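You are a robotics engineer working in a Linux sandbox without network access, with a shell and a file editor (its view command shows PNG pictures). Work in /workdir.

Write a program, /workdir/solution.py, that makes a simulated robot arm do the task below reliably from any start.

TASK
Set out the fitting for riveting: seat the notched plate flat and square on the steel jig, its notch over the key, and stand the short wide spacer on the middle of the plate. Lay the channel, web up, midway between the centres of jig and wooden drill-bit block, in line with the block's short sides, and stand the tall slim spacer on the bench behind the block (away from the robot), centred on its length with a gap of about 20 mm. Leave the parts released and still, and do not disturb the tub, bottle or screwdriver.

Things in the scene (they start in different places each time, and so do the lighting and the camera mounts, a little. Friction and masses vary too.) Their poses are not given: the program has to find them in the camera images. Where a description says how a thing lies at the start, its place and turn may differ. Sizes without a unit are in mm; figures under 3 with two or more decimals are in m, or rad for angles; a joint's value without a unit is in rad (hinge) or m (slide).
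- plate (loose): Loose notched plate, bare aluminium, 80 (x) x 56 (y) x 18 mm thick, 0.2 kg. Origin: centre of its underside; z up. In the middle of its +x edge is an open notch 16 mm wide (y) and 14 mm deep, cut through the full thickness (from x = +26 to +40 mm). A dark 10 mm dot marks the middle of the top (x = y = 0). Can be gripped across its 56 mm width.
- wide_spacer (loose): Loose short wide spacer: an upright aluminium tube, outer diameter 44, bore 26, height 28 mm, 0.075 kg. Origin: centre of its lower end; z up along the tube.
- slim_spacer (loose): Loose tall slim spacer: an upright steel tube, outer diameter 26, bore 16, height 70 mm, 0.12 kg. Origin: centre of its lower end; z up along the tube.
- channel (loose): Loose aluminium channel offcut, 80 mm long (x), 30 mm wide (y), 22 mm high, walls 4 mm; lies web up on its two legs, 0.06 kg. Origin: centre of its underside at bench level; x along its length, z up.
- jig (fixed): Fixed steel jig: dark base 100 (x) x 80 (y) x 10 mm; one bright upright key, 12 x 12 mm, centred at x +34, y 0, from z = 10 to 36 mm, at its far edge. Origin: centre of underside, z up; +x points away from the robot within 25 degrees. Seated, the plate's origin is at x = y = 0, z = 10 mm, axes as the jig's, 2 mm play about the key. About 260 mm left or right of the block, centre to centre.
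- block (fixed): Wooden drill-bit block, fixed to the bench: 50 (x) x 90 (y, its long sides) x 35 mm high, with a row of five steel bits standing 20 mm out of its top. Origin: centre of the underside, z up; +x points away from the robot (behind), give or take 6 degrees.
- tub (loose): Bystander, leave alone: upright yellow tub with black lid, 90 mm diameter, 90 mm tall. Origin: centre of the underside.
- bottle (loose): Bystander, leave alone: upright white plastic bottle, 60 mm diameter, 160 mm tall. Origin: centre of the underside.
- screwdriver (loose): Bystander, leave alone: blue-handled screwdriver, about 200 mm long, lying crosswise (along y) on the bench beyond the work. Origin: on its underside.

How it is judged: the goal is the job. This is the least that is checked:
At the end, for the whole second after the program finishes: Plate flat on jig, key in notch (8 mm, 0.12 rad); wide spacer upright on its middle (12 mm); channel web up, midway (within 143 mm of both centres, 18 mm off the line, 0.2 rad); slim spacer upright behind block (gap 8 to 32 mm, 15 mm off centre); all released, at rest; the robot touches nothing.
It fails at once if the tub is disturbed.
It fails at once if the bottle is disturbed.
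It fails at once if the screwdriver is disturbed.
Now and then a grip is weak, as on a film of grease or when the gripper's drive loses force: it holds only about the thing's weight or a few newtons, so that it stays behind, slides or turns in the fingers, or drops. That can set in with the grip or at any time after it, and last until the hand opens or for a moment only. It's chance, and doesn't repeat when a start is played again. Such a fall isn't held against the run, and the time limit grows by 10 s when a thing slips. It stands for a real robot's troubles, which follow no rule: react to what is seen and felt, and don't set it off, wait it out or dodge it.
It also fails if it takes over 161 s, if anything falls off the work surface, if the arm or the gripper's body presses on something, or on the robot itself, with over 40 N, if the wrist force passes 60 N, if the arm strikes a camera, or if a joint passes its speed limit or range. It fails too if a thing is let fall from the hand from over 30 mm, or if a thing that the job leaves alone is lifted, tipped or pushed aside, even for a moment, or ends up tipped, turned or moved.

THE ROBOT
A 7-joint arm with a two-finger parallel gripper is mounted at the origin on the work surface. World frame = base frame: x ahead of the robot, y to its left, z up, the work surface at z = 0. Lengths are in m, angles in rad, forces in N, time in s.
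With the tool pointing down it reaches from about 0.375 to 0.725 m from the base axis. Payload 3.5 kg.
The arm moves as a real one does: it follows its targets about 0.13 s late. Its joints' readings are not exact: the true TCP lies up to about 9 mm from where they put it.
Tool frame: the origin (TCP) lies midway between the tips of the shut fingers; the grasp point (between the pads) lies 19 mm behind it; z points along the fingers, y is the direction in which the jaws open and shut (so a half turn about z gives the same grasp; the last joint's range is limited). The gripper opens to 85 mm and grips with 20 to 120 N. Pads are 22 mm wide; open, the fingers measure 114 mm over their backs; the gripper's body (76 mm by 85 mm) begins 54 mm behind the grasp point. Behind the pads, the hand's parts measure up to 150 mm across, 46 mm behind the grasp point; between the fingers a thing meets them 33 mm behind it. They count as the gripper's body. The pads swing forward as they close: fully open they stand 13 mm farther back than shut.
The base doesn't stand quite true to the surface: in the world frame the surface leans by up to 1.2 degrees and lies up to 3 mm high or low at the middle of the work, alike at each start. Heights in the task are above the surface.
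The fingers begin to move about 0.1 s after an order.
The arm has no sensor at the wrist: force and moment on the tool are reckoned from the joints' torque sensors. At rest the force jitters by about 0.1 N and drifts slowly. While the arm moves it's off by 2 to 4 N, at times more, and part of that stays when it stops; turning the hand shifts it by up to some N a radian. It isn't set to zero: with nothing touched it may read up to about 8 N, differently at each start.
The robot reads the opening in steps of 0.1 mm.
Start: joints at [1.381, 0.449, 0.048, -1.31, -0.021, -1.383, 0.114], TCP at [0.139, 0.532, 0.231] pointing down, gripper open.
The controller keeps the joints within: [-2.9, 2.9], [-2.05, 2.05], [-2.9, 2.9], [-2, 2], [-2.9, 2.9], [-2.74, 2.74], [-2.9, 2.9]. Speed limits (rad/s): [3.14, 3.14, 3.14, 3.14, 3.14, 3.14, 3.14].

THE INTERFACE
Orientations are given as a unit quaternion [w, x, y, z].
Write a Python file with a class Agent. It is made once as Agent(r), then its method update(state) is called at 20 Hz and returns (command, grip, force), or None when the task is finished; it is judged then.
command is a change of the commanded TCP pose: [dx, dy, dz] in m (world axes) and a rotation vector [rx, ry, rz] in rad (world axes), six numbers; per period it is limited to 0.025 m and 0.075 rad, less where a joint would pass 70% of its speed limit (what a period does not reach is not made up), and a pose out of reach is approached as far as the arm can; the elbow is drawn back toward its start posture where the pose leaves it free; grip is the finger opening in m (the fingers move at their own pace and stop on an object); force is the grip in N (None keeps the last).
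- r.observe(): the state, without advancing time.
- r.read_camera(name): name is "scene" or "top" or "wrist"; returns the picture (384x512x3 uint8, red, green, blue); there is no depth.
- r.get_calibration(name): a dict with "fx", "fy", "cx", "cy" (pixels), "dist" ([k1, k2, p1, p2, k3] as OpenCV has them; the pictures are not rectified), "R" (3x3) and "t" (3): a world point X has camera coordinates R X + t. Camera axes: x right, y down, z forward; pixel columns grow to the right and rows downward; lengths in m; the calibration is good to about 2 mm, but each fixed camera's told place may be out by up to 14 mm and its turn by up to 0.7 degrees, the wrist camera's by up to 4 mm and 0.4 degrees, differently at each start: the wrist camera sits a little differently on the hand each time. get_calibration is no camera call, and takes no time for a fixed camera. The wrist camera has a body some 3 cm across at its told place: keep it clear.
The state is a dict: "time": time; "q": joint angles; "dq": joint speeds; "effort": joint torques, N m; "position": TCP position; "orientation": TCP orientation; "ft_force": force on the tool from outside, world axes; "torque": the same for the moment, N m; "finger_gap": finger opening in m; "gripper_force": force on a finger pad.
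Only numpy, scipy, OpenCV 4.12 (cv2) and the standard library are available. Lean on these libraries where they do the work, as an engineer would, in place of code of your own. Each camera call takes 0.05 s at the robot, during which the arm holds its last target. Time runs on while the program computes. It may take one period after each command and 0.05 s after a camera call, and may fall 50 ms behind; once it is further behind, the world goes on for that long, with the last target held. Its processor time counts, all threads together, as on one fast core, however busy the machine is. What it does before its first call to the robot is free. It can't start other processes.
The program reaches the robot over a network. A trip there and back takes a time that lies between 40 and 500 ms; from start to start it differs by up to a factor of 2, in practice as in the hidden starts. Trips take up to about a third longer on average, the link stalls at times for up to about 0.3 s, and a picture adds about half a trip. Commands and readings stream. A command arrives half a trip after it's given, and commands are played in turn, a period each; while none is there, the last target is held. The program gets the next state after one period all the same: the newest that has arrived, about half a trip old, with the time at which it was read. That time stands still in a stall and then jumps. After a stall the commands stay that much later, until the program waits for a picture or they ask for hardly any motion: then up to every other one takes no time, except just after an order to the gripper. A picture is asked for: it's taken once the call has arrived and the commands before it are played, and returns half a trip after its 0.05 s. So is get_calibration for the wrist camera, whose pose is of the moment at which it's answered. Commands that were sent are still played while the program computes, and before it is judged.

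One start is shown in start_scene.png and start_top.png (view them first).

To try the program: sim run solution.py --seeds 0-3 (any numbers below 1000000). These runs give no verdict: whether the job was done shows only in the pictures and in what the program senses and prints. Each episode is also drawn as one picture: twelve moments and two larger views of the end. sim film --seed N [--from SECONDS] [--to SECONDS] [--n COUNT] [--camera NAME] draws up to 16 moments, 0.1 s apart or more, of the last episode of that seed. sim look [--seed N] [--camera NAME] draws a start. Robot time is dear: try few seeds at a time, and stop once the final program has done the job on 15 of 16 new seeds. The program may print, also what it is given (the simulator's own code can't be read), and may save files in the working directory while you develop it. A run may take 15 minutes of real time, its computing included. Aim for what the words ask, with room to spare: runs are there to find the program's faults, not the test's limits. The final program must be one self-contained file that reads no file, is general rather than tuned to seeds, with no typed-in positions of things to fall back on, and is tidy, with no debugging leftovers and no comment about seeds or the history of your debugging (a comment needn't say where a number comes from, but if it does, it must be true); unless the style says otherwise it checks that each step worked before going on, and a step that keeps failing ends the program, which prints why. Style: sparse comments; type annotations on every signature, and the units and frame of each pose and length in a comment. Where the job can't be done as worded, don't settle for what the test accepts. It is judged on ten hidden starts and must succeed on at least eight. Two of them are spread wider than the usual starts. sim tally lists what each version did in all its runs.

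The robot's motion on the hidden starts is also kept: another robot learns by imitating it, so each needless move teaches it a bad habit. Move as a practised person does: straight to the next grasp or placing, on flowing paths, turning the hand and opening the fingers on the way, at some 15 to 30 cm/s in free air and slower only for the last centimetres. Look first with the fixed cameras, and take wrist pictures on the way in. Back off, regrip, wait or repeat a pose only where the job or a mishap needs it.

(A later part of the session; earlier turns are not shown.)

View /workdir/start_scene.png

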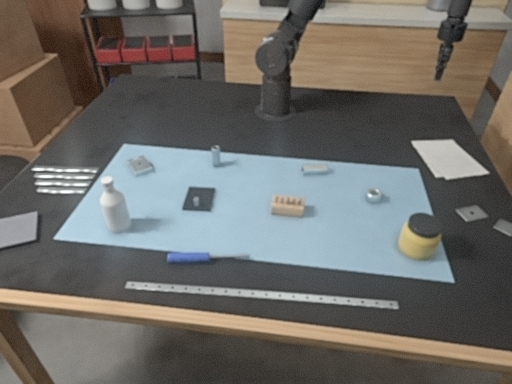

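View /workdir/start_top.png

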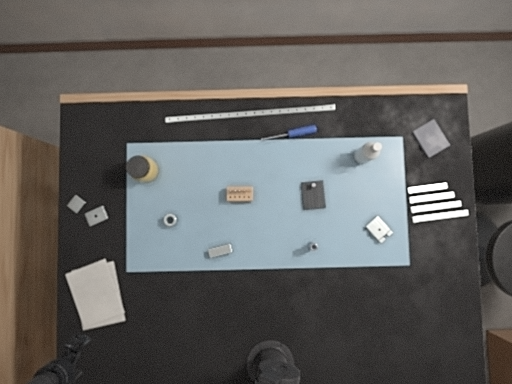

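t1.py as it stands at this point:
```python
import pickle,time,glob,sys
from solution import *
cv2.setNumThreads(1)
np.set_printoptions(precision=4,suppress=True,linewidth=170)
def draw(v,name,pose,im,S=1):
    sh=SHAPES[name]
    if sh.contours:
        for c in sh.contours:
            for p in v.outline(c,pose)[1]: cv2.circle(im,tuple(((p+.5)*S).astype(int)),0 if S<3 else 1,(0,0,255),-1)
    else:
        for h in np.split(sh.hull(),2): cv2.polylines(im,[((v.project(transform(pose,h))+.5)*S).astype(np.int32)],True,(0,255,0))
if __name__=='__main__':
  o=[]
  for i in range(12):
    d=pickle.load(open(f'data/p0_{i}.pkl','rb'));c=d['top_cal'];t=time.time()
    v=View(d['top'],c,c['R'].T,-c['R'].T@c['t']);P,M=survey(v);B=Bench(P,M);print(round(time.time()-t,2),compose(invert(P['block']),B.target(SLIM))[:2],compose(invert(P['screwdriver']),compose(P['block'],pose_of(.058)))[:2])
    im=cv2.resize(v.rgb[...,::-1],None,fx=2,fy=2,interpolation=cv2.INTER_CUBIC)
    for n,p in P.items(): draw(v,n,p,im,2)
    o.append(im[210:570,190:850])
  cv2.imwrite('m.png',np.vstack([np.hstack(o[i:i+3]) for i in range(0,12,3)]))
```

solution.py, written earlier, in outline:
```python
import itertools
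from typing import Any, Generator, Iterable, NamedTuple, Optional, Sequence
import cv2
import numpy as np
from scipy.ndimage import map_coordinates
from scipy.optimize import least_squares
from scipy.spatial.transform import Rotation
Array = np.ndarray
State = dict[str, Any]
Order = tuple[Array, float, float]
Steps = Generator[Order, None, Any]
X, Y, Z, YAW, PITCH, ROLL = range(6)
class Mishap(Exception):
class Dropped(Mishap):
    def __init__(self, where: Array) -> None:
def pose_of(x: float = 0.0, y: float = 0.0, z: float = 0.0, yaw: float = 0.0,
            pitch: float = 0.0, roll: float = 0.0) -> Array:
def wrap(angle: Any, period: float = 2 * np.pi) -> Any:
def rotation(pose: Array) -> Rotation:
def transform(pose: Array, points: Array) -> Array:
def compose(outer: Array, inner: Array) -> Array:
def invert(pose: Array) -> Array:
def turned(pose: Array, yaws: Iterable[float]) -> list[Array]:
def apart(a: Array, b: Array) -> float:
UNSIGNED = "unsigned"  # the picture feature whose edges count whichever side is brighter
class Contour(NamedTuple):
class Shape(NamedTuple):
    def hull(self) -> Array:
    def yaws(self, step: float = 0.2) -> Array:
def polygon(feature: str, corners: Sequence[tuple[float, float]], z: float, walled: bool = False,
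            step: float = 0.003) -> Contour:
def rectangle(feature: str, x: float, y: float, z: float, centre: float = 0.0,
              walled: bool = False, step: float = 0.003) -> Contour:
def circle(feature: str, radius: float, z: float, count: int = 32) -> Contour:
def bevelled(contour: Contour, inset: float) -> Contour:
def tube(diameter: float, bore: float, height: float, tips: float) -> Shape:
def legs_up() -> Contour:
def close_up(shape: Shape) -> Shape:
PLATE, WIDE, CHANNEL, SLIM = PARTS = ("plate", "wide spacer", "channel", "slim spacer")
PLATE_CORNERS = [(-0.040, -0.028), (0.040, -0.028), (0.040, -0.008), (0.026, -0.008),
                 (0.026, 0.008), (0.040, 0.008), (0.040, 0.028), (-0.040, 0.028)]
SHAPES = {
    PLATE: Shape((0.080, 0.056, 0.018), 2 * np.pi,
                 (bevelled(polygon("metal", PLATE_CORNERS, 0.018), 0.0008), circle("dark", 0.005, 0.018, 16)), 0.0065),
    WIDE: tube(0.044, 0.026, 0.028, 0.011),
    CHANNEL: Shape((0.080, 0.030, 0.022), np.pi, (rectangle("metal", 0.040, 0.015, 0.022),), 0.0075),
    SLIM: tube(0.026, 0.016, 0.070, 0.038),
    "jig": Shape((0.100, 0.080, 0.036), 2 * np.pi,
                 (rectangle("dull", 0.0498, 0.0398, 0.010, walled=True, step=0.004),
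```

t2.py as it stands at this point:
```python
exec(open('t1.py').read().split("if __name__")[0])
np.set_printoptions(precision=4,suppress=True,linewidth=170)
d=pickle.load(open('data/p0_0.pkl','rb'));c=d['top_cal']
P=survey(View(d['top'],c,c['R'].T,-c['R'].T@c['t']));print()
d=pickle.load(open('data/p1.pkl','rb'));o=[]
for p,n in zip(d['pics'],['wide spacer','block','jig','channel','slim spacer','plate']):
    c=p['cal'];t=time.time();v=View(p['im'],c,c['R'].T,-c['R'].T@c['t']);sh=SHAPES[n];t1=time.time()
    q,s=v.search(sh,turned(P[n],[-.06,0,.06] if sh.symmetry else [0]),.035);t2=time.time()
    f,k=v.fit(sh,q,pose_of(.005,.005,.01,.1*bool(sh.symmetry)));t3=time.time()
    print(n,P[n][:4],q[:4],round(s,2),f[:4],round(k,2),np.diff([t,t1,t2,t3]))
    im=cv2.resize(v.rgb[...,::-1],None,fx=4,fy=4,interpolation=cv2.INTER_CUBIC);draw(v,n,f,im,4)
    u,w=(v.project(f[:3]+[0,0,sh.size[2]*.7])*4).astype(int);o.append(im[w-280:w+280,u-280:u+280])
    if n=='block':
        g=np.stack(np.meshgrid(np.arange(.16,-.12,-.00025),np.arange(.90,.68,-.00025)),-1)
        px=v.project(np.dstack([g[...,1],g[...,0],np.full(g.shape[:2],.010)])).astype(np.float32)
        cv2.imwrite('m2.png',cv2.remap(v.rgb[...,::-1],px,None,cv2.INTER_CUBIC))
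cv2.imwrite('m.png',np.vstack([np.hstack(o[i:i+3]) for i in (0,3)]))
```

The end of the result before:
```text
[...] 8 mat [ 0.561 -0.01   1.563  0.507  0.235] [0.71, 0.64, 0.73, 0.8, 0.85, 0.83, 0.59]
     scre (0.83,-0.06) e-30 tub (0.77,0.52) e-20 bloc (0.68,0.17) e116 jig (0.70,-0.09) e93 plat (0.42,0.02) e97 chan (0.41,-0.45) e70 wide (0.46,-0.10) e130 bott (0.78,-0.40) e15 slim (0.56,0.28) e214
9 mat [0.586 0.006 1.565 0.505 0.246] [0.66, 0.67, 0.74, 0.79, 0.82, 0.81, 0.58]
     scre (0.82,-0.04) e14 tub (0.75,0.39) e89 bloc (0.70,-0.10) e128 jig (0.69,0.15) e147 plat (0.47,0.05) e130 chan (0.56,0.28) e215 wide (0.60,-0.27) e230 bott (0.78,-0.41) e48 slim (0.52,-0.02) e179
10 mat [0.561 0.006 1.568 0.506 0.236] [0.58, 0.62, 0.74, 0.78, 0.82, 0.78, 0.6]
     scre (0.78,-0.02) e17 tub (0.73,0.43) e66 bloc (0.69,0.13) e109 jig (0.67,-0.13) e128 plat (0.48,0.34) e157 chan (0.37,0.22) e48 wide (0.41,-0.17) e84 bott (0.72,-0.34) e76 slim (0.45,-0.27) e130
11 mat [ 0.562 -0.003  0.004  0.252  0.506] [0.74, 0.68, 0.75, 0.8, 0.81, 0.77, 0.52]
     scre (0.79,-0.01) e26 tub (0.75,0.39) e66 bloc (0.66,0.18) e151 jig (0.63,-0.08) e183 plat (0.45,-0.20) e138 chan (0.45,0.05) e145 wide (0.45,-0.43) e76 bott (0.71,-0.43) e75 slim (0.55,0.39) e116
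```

```bash
cd /workdir && time sim look --seed 200 --camera top; python3 -c "
import cv2,glob,os
f=max(glob.glob('pics/*')+glob.glob('*.png'),key=os.path.getmtime);print(f,cv2.imread(f).shape)"
```

```text
picture: /workdir/pics/look_9.png
pics/look_9.png (384, 512, 3)

real	0m2.906s
user	0m0.032s
sys	0m0.004s
```

```bash
cd /workdir && mkdir -p looks && for i in $(seq 200 259); do f=$(sim look --seed $i --camera top | awk '{print $2}'); mv $f looks/$i.png; done; cat > t9.py <<'E'
import pickle,glob,sys
from solution import *
from t1 import draw
c=pickle.load(open('data/p0_0.pkl','rb'))['top_cal']
os=View.search;log=[]
def se(self,shape,g,r):
    p,s=os(self,shape,g,r)
    if r==0.008: log.append(round(s,2))
    return p,s
View.search=se
o=[]
for f in sorted(glob.glob('looks/*.png')):
    log.clear();v=View(cv2.imread(f)[...,::-1].copy(),c,c['R'].T,-c['R'].T@c['t'])
    im=cv2.resize(v.rgb[...,::-1],None,fx=1.5,fy=1.5,interpolation=cv2.INTER_CUBIC)
    try:
        P,M=survey(v);B=Bench(P,M)
        for n,p in P.items(): draw(v,n,p,im,1.5)
        spot=compose(P['block'],pose_of(.058,0,.005))
        print(f[6:9],log,*[f"{n[:4]} {-distances(P[n][None,:3]-[0,0,1],M)[0,0]*1000:.0f}" for n in ('tub','bottle',*PARTS)],'T %.0f'%(20+1000*(distances(spot[None,:3],B.prisms('screwdriver')).min()-.013)))
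    except Mishap as e: print(f,e,log)
    cv2.putText(im,f[6:9],(150,175),0,.6,(0,255,255),2)
    o.append(im[150:430,140:640])
for k in range(0,len(o),20):
    cv2.imwrite(f'm{k//20}.png',np.vstack([np.hstack(o[i:i+4]) for i in range(k,k+20,4)]))
E
python3 t9.py
```

```text
200 [0.72, 0.55, 0.73, 0.8, 0.81, 0.76, 0.51] tub 120 bott 132 plat 121 wide 97 chan 134 slim 100 T 142
201 [0.55, 0.64, 0.74, 0.81, 0.83, 0.75, 0.52] tub 82 bott 73 plat 139 wide 92 chan 39 slim 83 T 108
202 [0.65, 0.63, 0.72, 0.81, 0.84, 0.85, 0.44] tub 55 bott 68 plat 118 wide 136 chan 147 slim 184 T 85
203 [0.64, 0.62, 0.73, 0.79, 0.81, 0.78, 0.59] tub 57 bott 78 plat 210 wide 122 chan 214 slim 195 T 42
204 [0.71, 0.63, 0.75, 0.8, 0.82, 0.83, 0.55] tub 107 bott 137 plat 147 wide 115 chan 104 slim 178 T 155
205 [0.56, 0.65, 0.71, 0.79, 0.78, 0.8, 0.48] tub 55 bott 48 plat 56 wide 227 chan 109 slim 138 T 26
206 [0.71, 0.51, 0.72, 0.76, 0.8, 0.81, 0.52] tub 109 bott 105 plat 116 wide 64 chan 112 slim 148 T 187
207 [0.7, 0.62, 0.74, 0.78, 0.83, 0.8, 0.57] tub 103 bott 78 plat 200 wide 196 chan 182 slim 173 T 161
208 [0.54, 0.62, 0.75, 0.76, 0.78, 0.79, 0.5] tub 103 bott 84 plat 120 wide 229 chan 72 slim 190 T 78
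209 [0.67, 0.62, 0.72, 0.75, 0.8, 0.82, 0.54] tub 69 bott 64 plat 121 wide 110 chan 87 slim 215 T 121
210 [0.67, 0.62, 0.74, 0.78, 0.84, 0.81, 0.56] tub 73 bott 86 plat 136 wide 100 chan 196 slim 106 T 97
211 [0.74, 0.66, 0.75, 0.78, 0.78, 0.79, 0.51] tub -39 bott 79 plat 90 wide 78 chan 76 slim 148 T 110
212 [0.61, 0.6, 0.69, 0.74, 0.72, 0.82, 0.43] tub 67 bott 22 plat 227 wide 209 chan 212 slim 228 T 36
213 [0.68, 0.51, 0.71, 0.79, 0.75, 0.81, 0.58] tub 95 bott 105 plat 204 wide 146 chan 108 slim 86 T 78
214 [0.56, 0.62, 0.7, 0.78, 0.83, 0.74, 0.52] tub 122 bott 117 plat 228 wide 98 chan 189 slim 112 T 204
215 [0.56, 0.66, 0.72, 0.8, 0.8, 0.79, 0.59] tub 108 bott 85 plat 94 wide 93 chan 91 slim 192 T 66
216 [0.61, 0.63, 0.75, 0.8, 0.78, 0.87, 0.55] tub 111 bott 111 plat 130 wide 203 chan 104 slim 131 T 128
217 [0.49, 0.67, 0.7, 0.78, 0.83, 0.85, 0.46] tub 110 bott 91 plat 196 wide 157 chan 133 slim 165 T 116
218 [0.66, 0.66, 0.71, 0.82, 0.81, 0.78, 0.49] tub 85 bott 25 plat 195 wide 80 chan 114 slim 130 T 95
219 [0.64, 0.59, 0.66, 0.82, 0.79, 0.84, 0.51] tub 98 bott 83 plat 189 wide 261 chan 142 slim 189 T 166
220 [0.64, 0.56, 0.69, 0.79, 0.79, 0.82, 0.49] tub 97 bott 54 plat 147 wide 111 chan 158 slim 194 T 41
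221 [0.44, 0.6, 0.68, 0.79, 0.79, 0.8, 0.55] tub -12 bott 62 plat 120 wide 149 chan 197 slim 186 T 204
222 [0.61, 0.6, 0.68, 0.78, 0.81, 0.74, 0.47] tub 26 bott 36 plat 161 wide 252 chan 167 slim 228 T 49
223 [0.64, 0.56, 0.71, 0.78, 0.83, 0.79, 0.57] tub -21 bott 42 plat 41 wide 185 chan 122 slim 174 T 162
224 [0.65, 0.6, 0.69, 0.76, 0.81, 0.79, 0.54] tub 85 bott 100 plat 110 wide 74 chan 150 slim 128 T 81
225 [0.68, 0.61, 0.73, 0.8, 0.79, 0.81, 0.6] tub 92 bott 102 plat 145 wide 96 chan 118 slim 232 T 64
226 [0.52, 0.54, 0.68, 0.78, 0.84, 0.78, 0.47] tub 82 bott 78 plat 194 wide 218 chan 157 slim 218 T 97
227 [0.54, 0.61, 0.71, 0.76, 0.79, 0.79, 0.56] tub 129 bott 76 plat 129 wide 79 chan 93 slim 82 T 119
228 [0.58, 0.59, 0.71, 0.77, 0.82, 0.81, 0.49] tub 94 bott 79 plat 227 wide 108 chan 128 slim 198 T 149
229 [0.6, 0.62, 0.71, 0.78, 0.82, 0.81, 0.56] tub 72 bott 107 plat 100 wide 186 chan 47 slim 59 T 231
230 [0.68, 0.64, 0.72, 0.78, 0.82, 0.7, 0.48] tub 75 bott 120 plat 76 wide 38 chan 45 slim 100 T 255
231 [0.63, 0.57, 0.71, 0.76, 0.78, 0.77, 0.51] tub 66 bott 83 plat 133 wide 164 chan 120 slim 65 T 105
232 [0.67, 0.58, 0.73, 0.74, 0.81, 0.78, 0.49] tub 81 bott 81 plat 114 wide 210 chan 177 slim 69 T 105
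233 [0.71, 0.62, 0.75, 0.76, 0.79, 0.8, 0.57] tub 117 bott 94 plat 231 wide 155 chan 218 slim 157 T 117
234 [0.73, 0.61, 0.74, 0.81, 0.81, 0.78, 0.62] tub 76 bott 76 plat 94 wide 179 chan 162 slim 44 T 200
235 [0.61, 0.61, 0.7, 0.8, 0.75, 0.78, 0.48] tub 95 bott 116 plat 221 wide 113 chan 65 slim 144 T 156
236 [0.63, 0.65, 0.72, 0.81, 0.84, 0.79, 0.47] tub 106 bott 107 plat 186 wide 127 chan 228 slim 139 T 134
237 [0.65, 0.66, 0.73, 0.77, 0.81, 0.84, 0.46] tub 86 bott 85 plat 143 wide 160 chan 224 slim 117 T 133
238 [0.69, 0.6, 0.74, 0.79, 0.81, 0.84, 0.55] tub 73 bott 75 plat 118 wide 234 chan 186 slim 193 T 156
239 [0.47, 0.59, 0.74, 0.75, 0.81, 0.84, 0.47] tub 105 bott 83 plat 121 wide 36 chan 152 slim 83 T 233
240 [0.69, 0.64, 0.74, 0.8, 0.82, 0.82, 0.56] tub 83 bott 117 plat 101 wide 153 chan 120 slim 96 T 168
241 [0.58, 0.64, 0.74, 0.77, 0.84, 0.8, 0.53] tub 102 bott 77 plat 124 wide 148 chan 204 slim 146 T 138
242 [0.66, 0.64, 0.7, 0.77, 0.83, 0.81, 0.5] tub 89 bott 107 plat 239 wide 85 chan 71 slim 127 T 98
243 [0.61, 0.61, 0.73, 0.78, 0.77, 0.82, 0.56] tub 76 bott 60 plat 170 wide 110 chan 75 slim 232 T 61
244 [0.68, 0.62, 0.73, 0.8, 0.84, 0.81, 0.6] tub 88 bott 109 plat 120 wide 87 chan 92 slim 150 T 193
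245 [0.64, 0.55, 0.72, 0.73, 0.78, 0.81, 0.49] tub 65 bott 98 plat 181 wide 62 chan 167 slim 239 T 149
246 [0.59, 0.64, 0.76, 0.8, 0.82, 0.87, 0.57] tub 110 bott 109 plat 136 wide 56 chan 77 slim 167 T 121
247 [0.62, 0.64, 0.74, 0.79, 0.82, 0.82, 0.46] tub 105 bott 103 plat 127 wide 82 chan 102 slim 180 T 122
248 [0.56, 0.6, 0.72, 0.79, 0.8, 0.8, 0.46] tub 90 bott 99 plat 234 wide 92 chan 169 slim 217 T 114
249 [0.58, 0.6, 0.72, 0.8, 0.81, 0.85, 0.58] tub 112 bott 103 plat 171 wide 113 chan 139 slim 119 T 155
250 [0.66, 0.58, 0.74, 0.81, 0.85, 0.81, 0.66] tub 113 bott 122 plat 172 wide 142 chan 116 slim 104 T 153
251 [0.7, 0.63, 0.74, 0.8, 0.84, 0.85, 0.57] tub 4 bott 35 plat 220 wide 173 chan 154 slim 101 T 38
252 [0.69, 0.64, 0.73, 0.75, 0.81, 0.79, 0.56] tub 79 bott 93 plat 207 wide 141 chan 114 slim 123 T 97
253 [0.52, 0.59, 0.68, 0.8, 0.81, 0.82, 0.52] tub 103 bott 17 plat 162 wide 99 chan 165 slim 92 T 60
254 [0.65, 0.58, 0.71, 0.8, 0.8, 0.75, 0.52] tub 57 bott 73 plat 188 wide 106 chan 124 slim 138 T 138
255 [0.59, 0.63, 0.73, 0.81, 0.84, 0.8, 0.59] tub 94 bott 102 plat 146 wide 105 chan 106 slim 147 T 65
256 [0.65, 0.63, 0.7, 0.79, 0.84, 0.78, 0.58] tub 77 bott 56 plat 170 wide 162 chan 111 slim 134 T 56
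257 [0.68, 0.64, 0.73, 0.79, 0.84, 0.8, 0.54] tub 79 bott 78 plat 207 wide 77 chan 146 slim 72 T 68
258 [0.7, 0.65, 0.74, 0.79, 0.82, 0.8, 0.56] tub 85 bott 73 plat 73 wide 63 chan 198 slim 155 T 173
259 [0.64, 0.63, 0.74, 0.8, 0.82, 0.8, 0.58] tub 98 bott 86 plat 213 wide 172 chan 206 slim 81 T 97
```

View /workdir/m0.png

View /workdir/m1.png

View /workdir/m2.png

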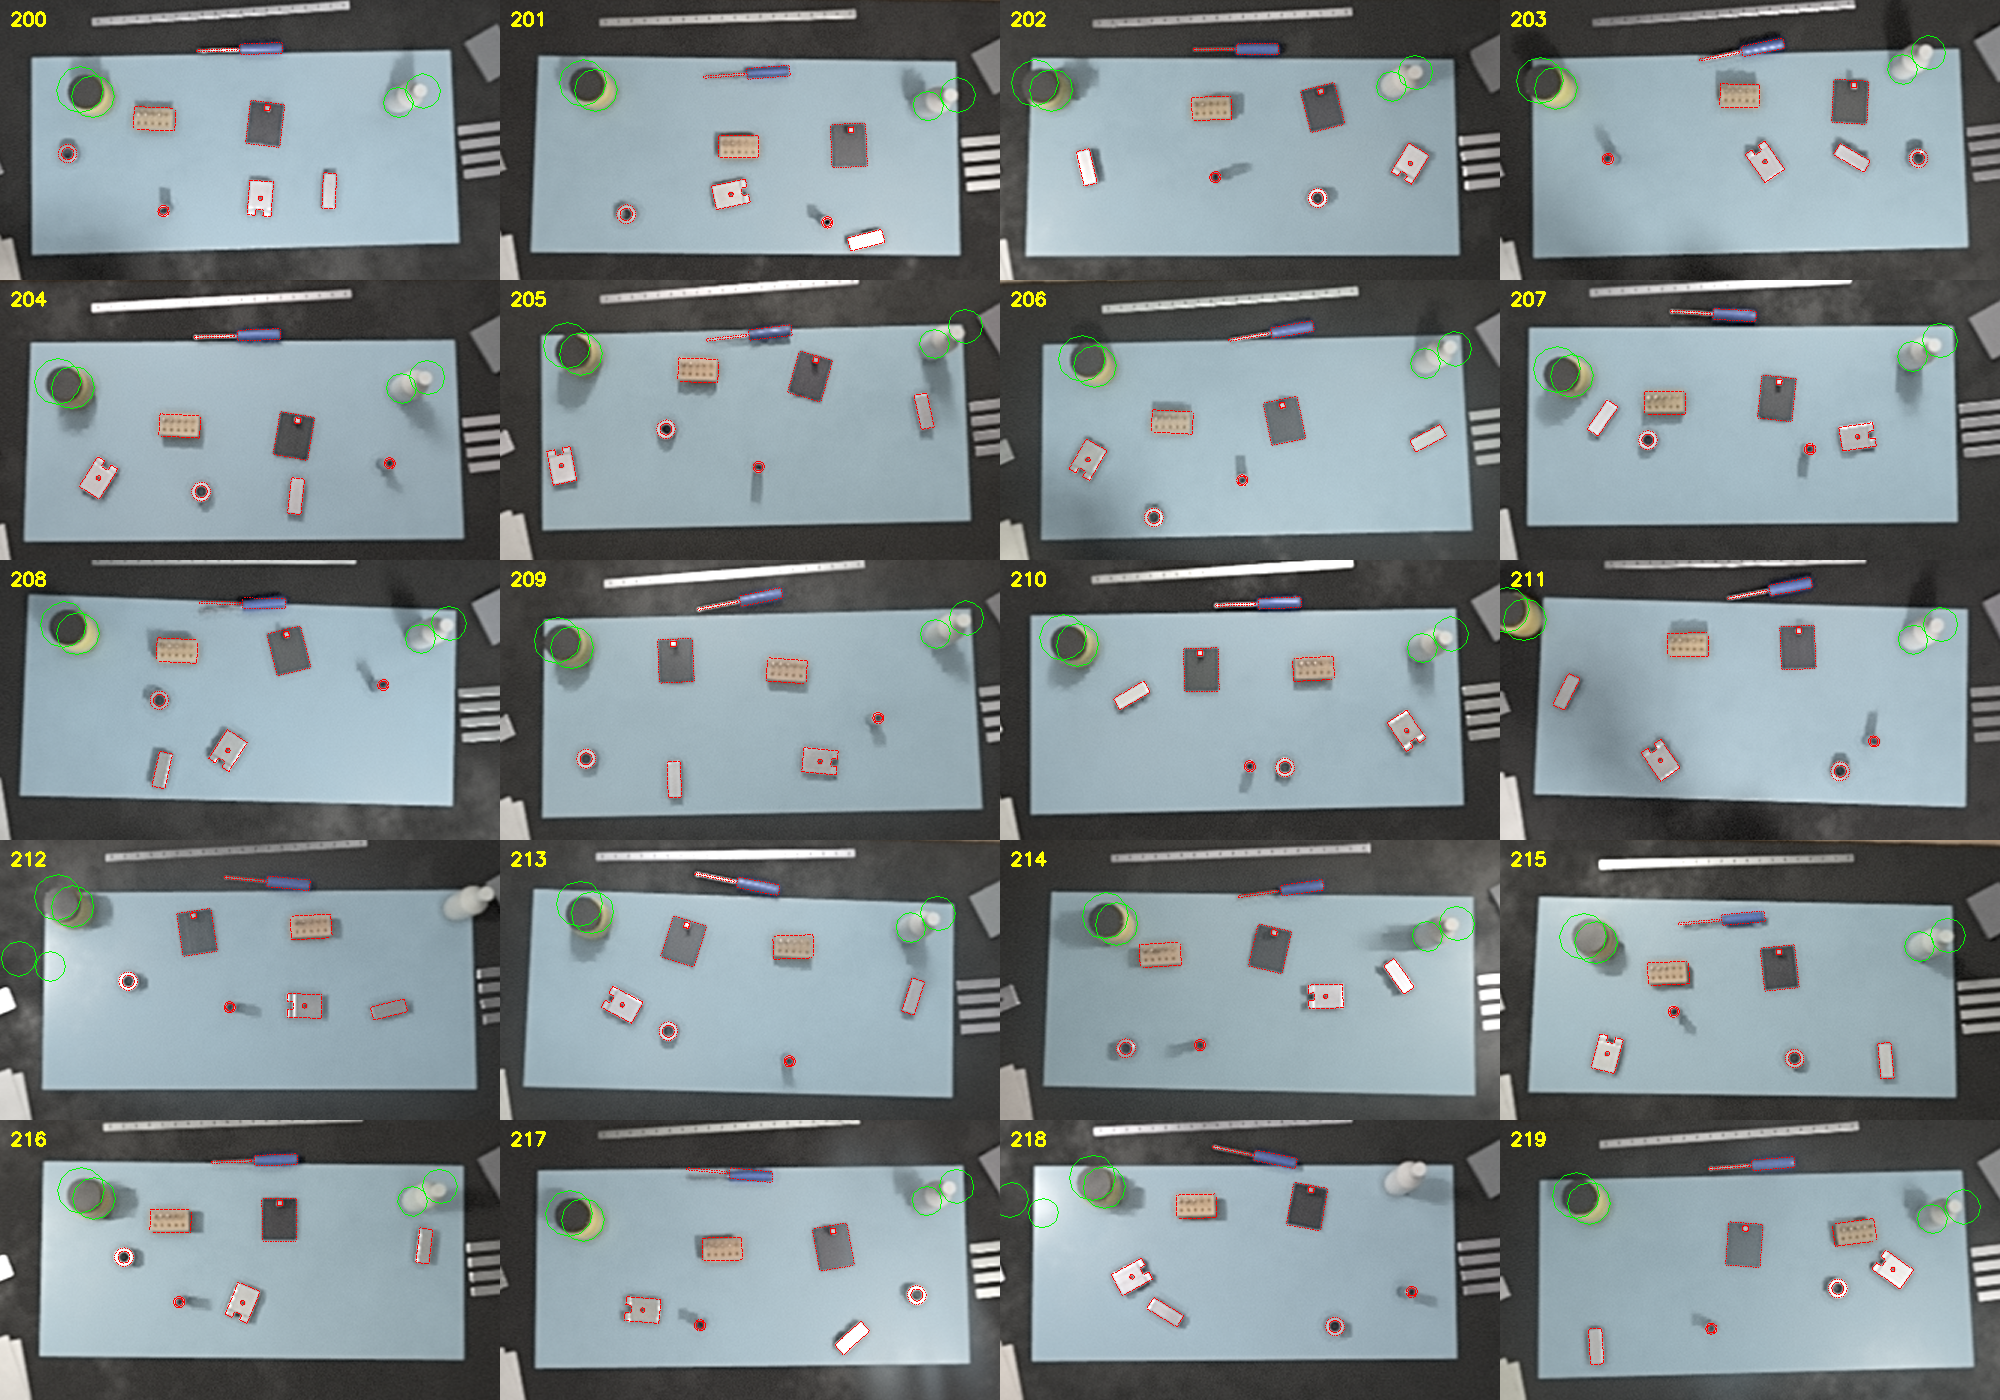

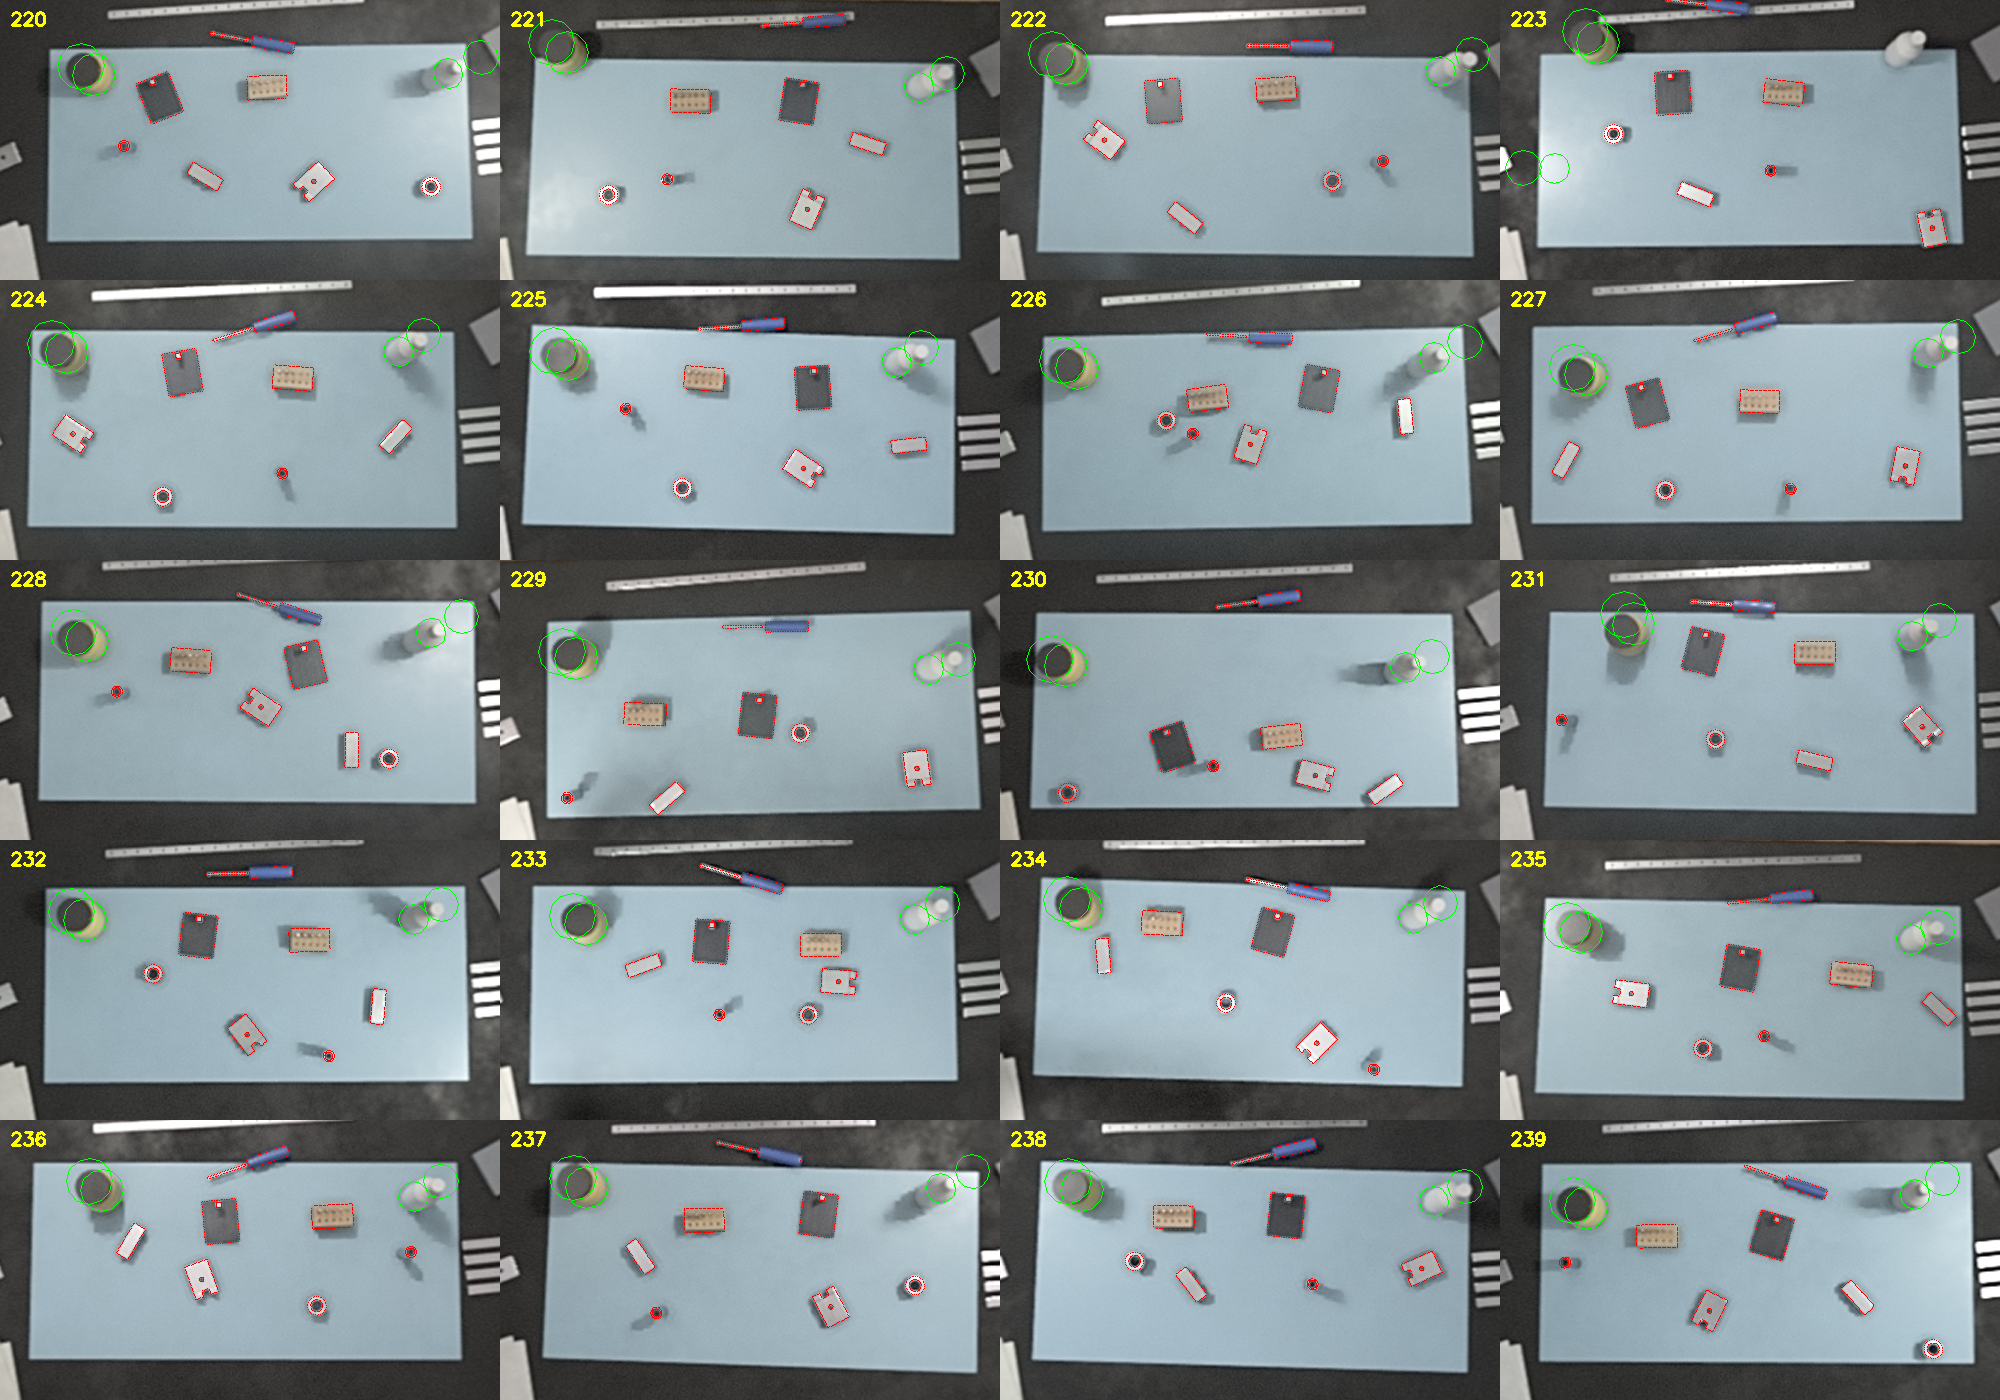

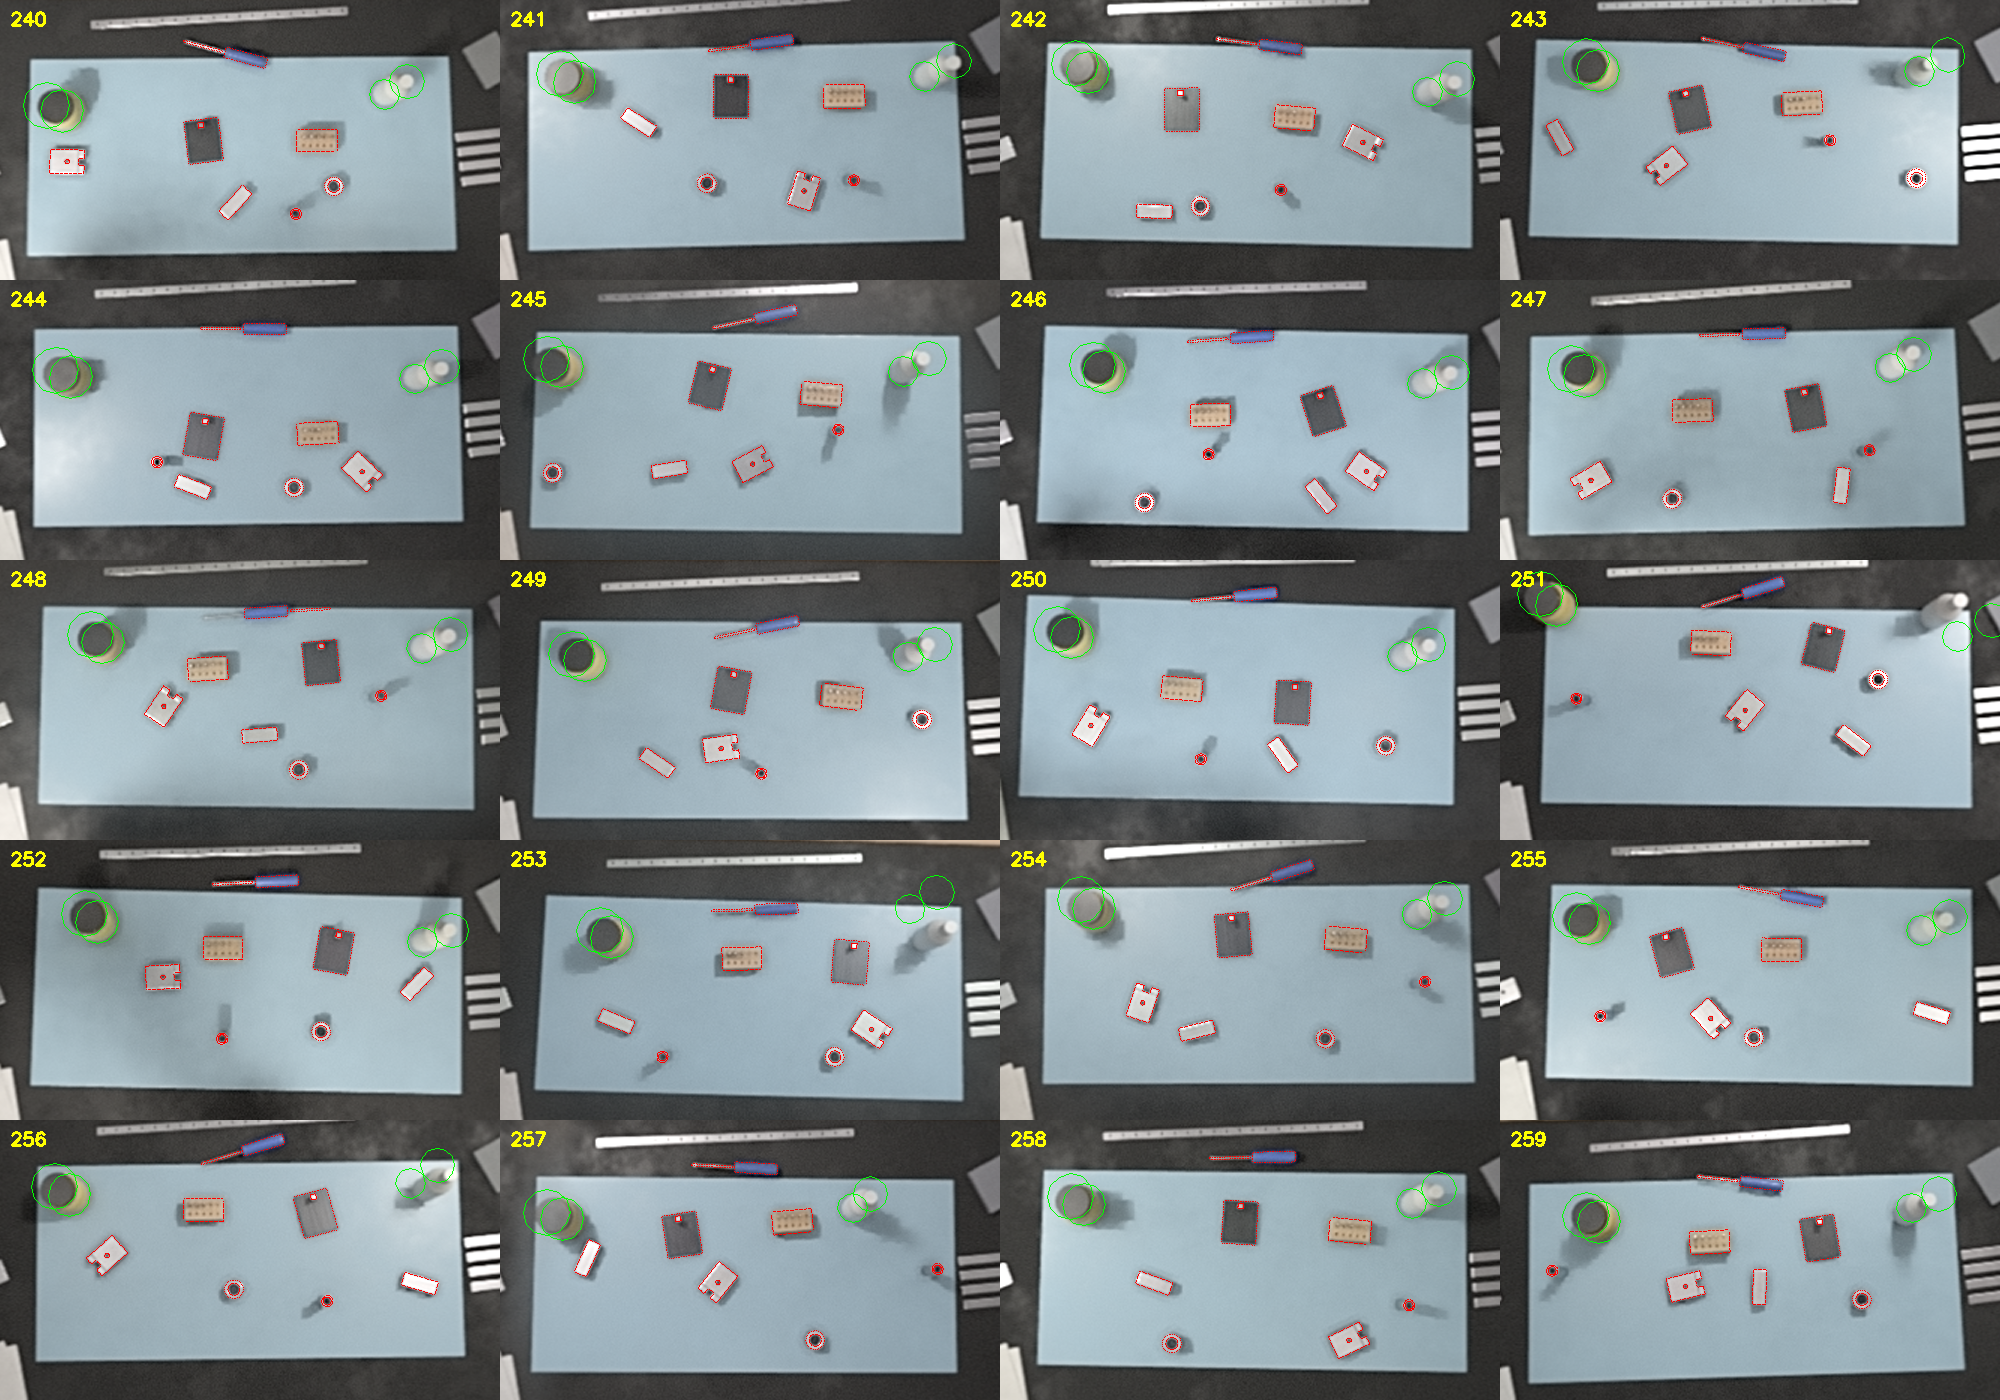

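```bash
cd /workdir && cat > t10.py <<'E'
import pickle
from solution import *
c=pickle.load(open('data/p0_0.pkl','rb'))['top_cal']
rows=[]
for sds,(x,y) in (((200,212,220,226,230,251,253,256),(385,135)),((231,202,215,221,241,211,235,257),(140,140))):
    a=[];b=[];e=[]
    for sd in sds:
        v=View(cv2.imread(f'looks/{sd}.png')[...,::-1].copy(),c,c['R'].T,-c['R'].T@c['t'])
        cr=lambda im:cv2.resize(im[y-25:y+55,x-30:x+40],None,fx=3.5,fy=3.5,interpolation=cv2.INTER_CUBIC)
        a.append(cr(v.rgb[...,::-1]))
        b.append(cr(cv2.cvtColor(np.clip(v.features['metal']*3+60,0,255).astype(np.uint8),cv2.COLOR_GRAY2BGR)))
        r,g,bl=cv2.split(v.rgb.astype(np.float32))
        e.append(cr(cv2.cvtColor(np.clip(((r/(bl+1)-.6)*500 if x>200 else (g-bl)*3+80),0,255).astype(np.uint8),cv2.COLOR_GRAY2BGR)))
    rows+=[np.hstack(a),np.hstack(b),np.hstack(e)]
cv2.imwrite('m.png',np.vstack(rows))
print(-c['R'].T@c['t'])
E
python3 t10.py
```

View /workdir/m.png

```text
[0.51432926 0.00902481 1.17489812]
```

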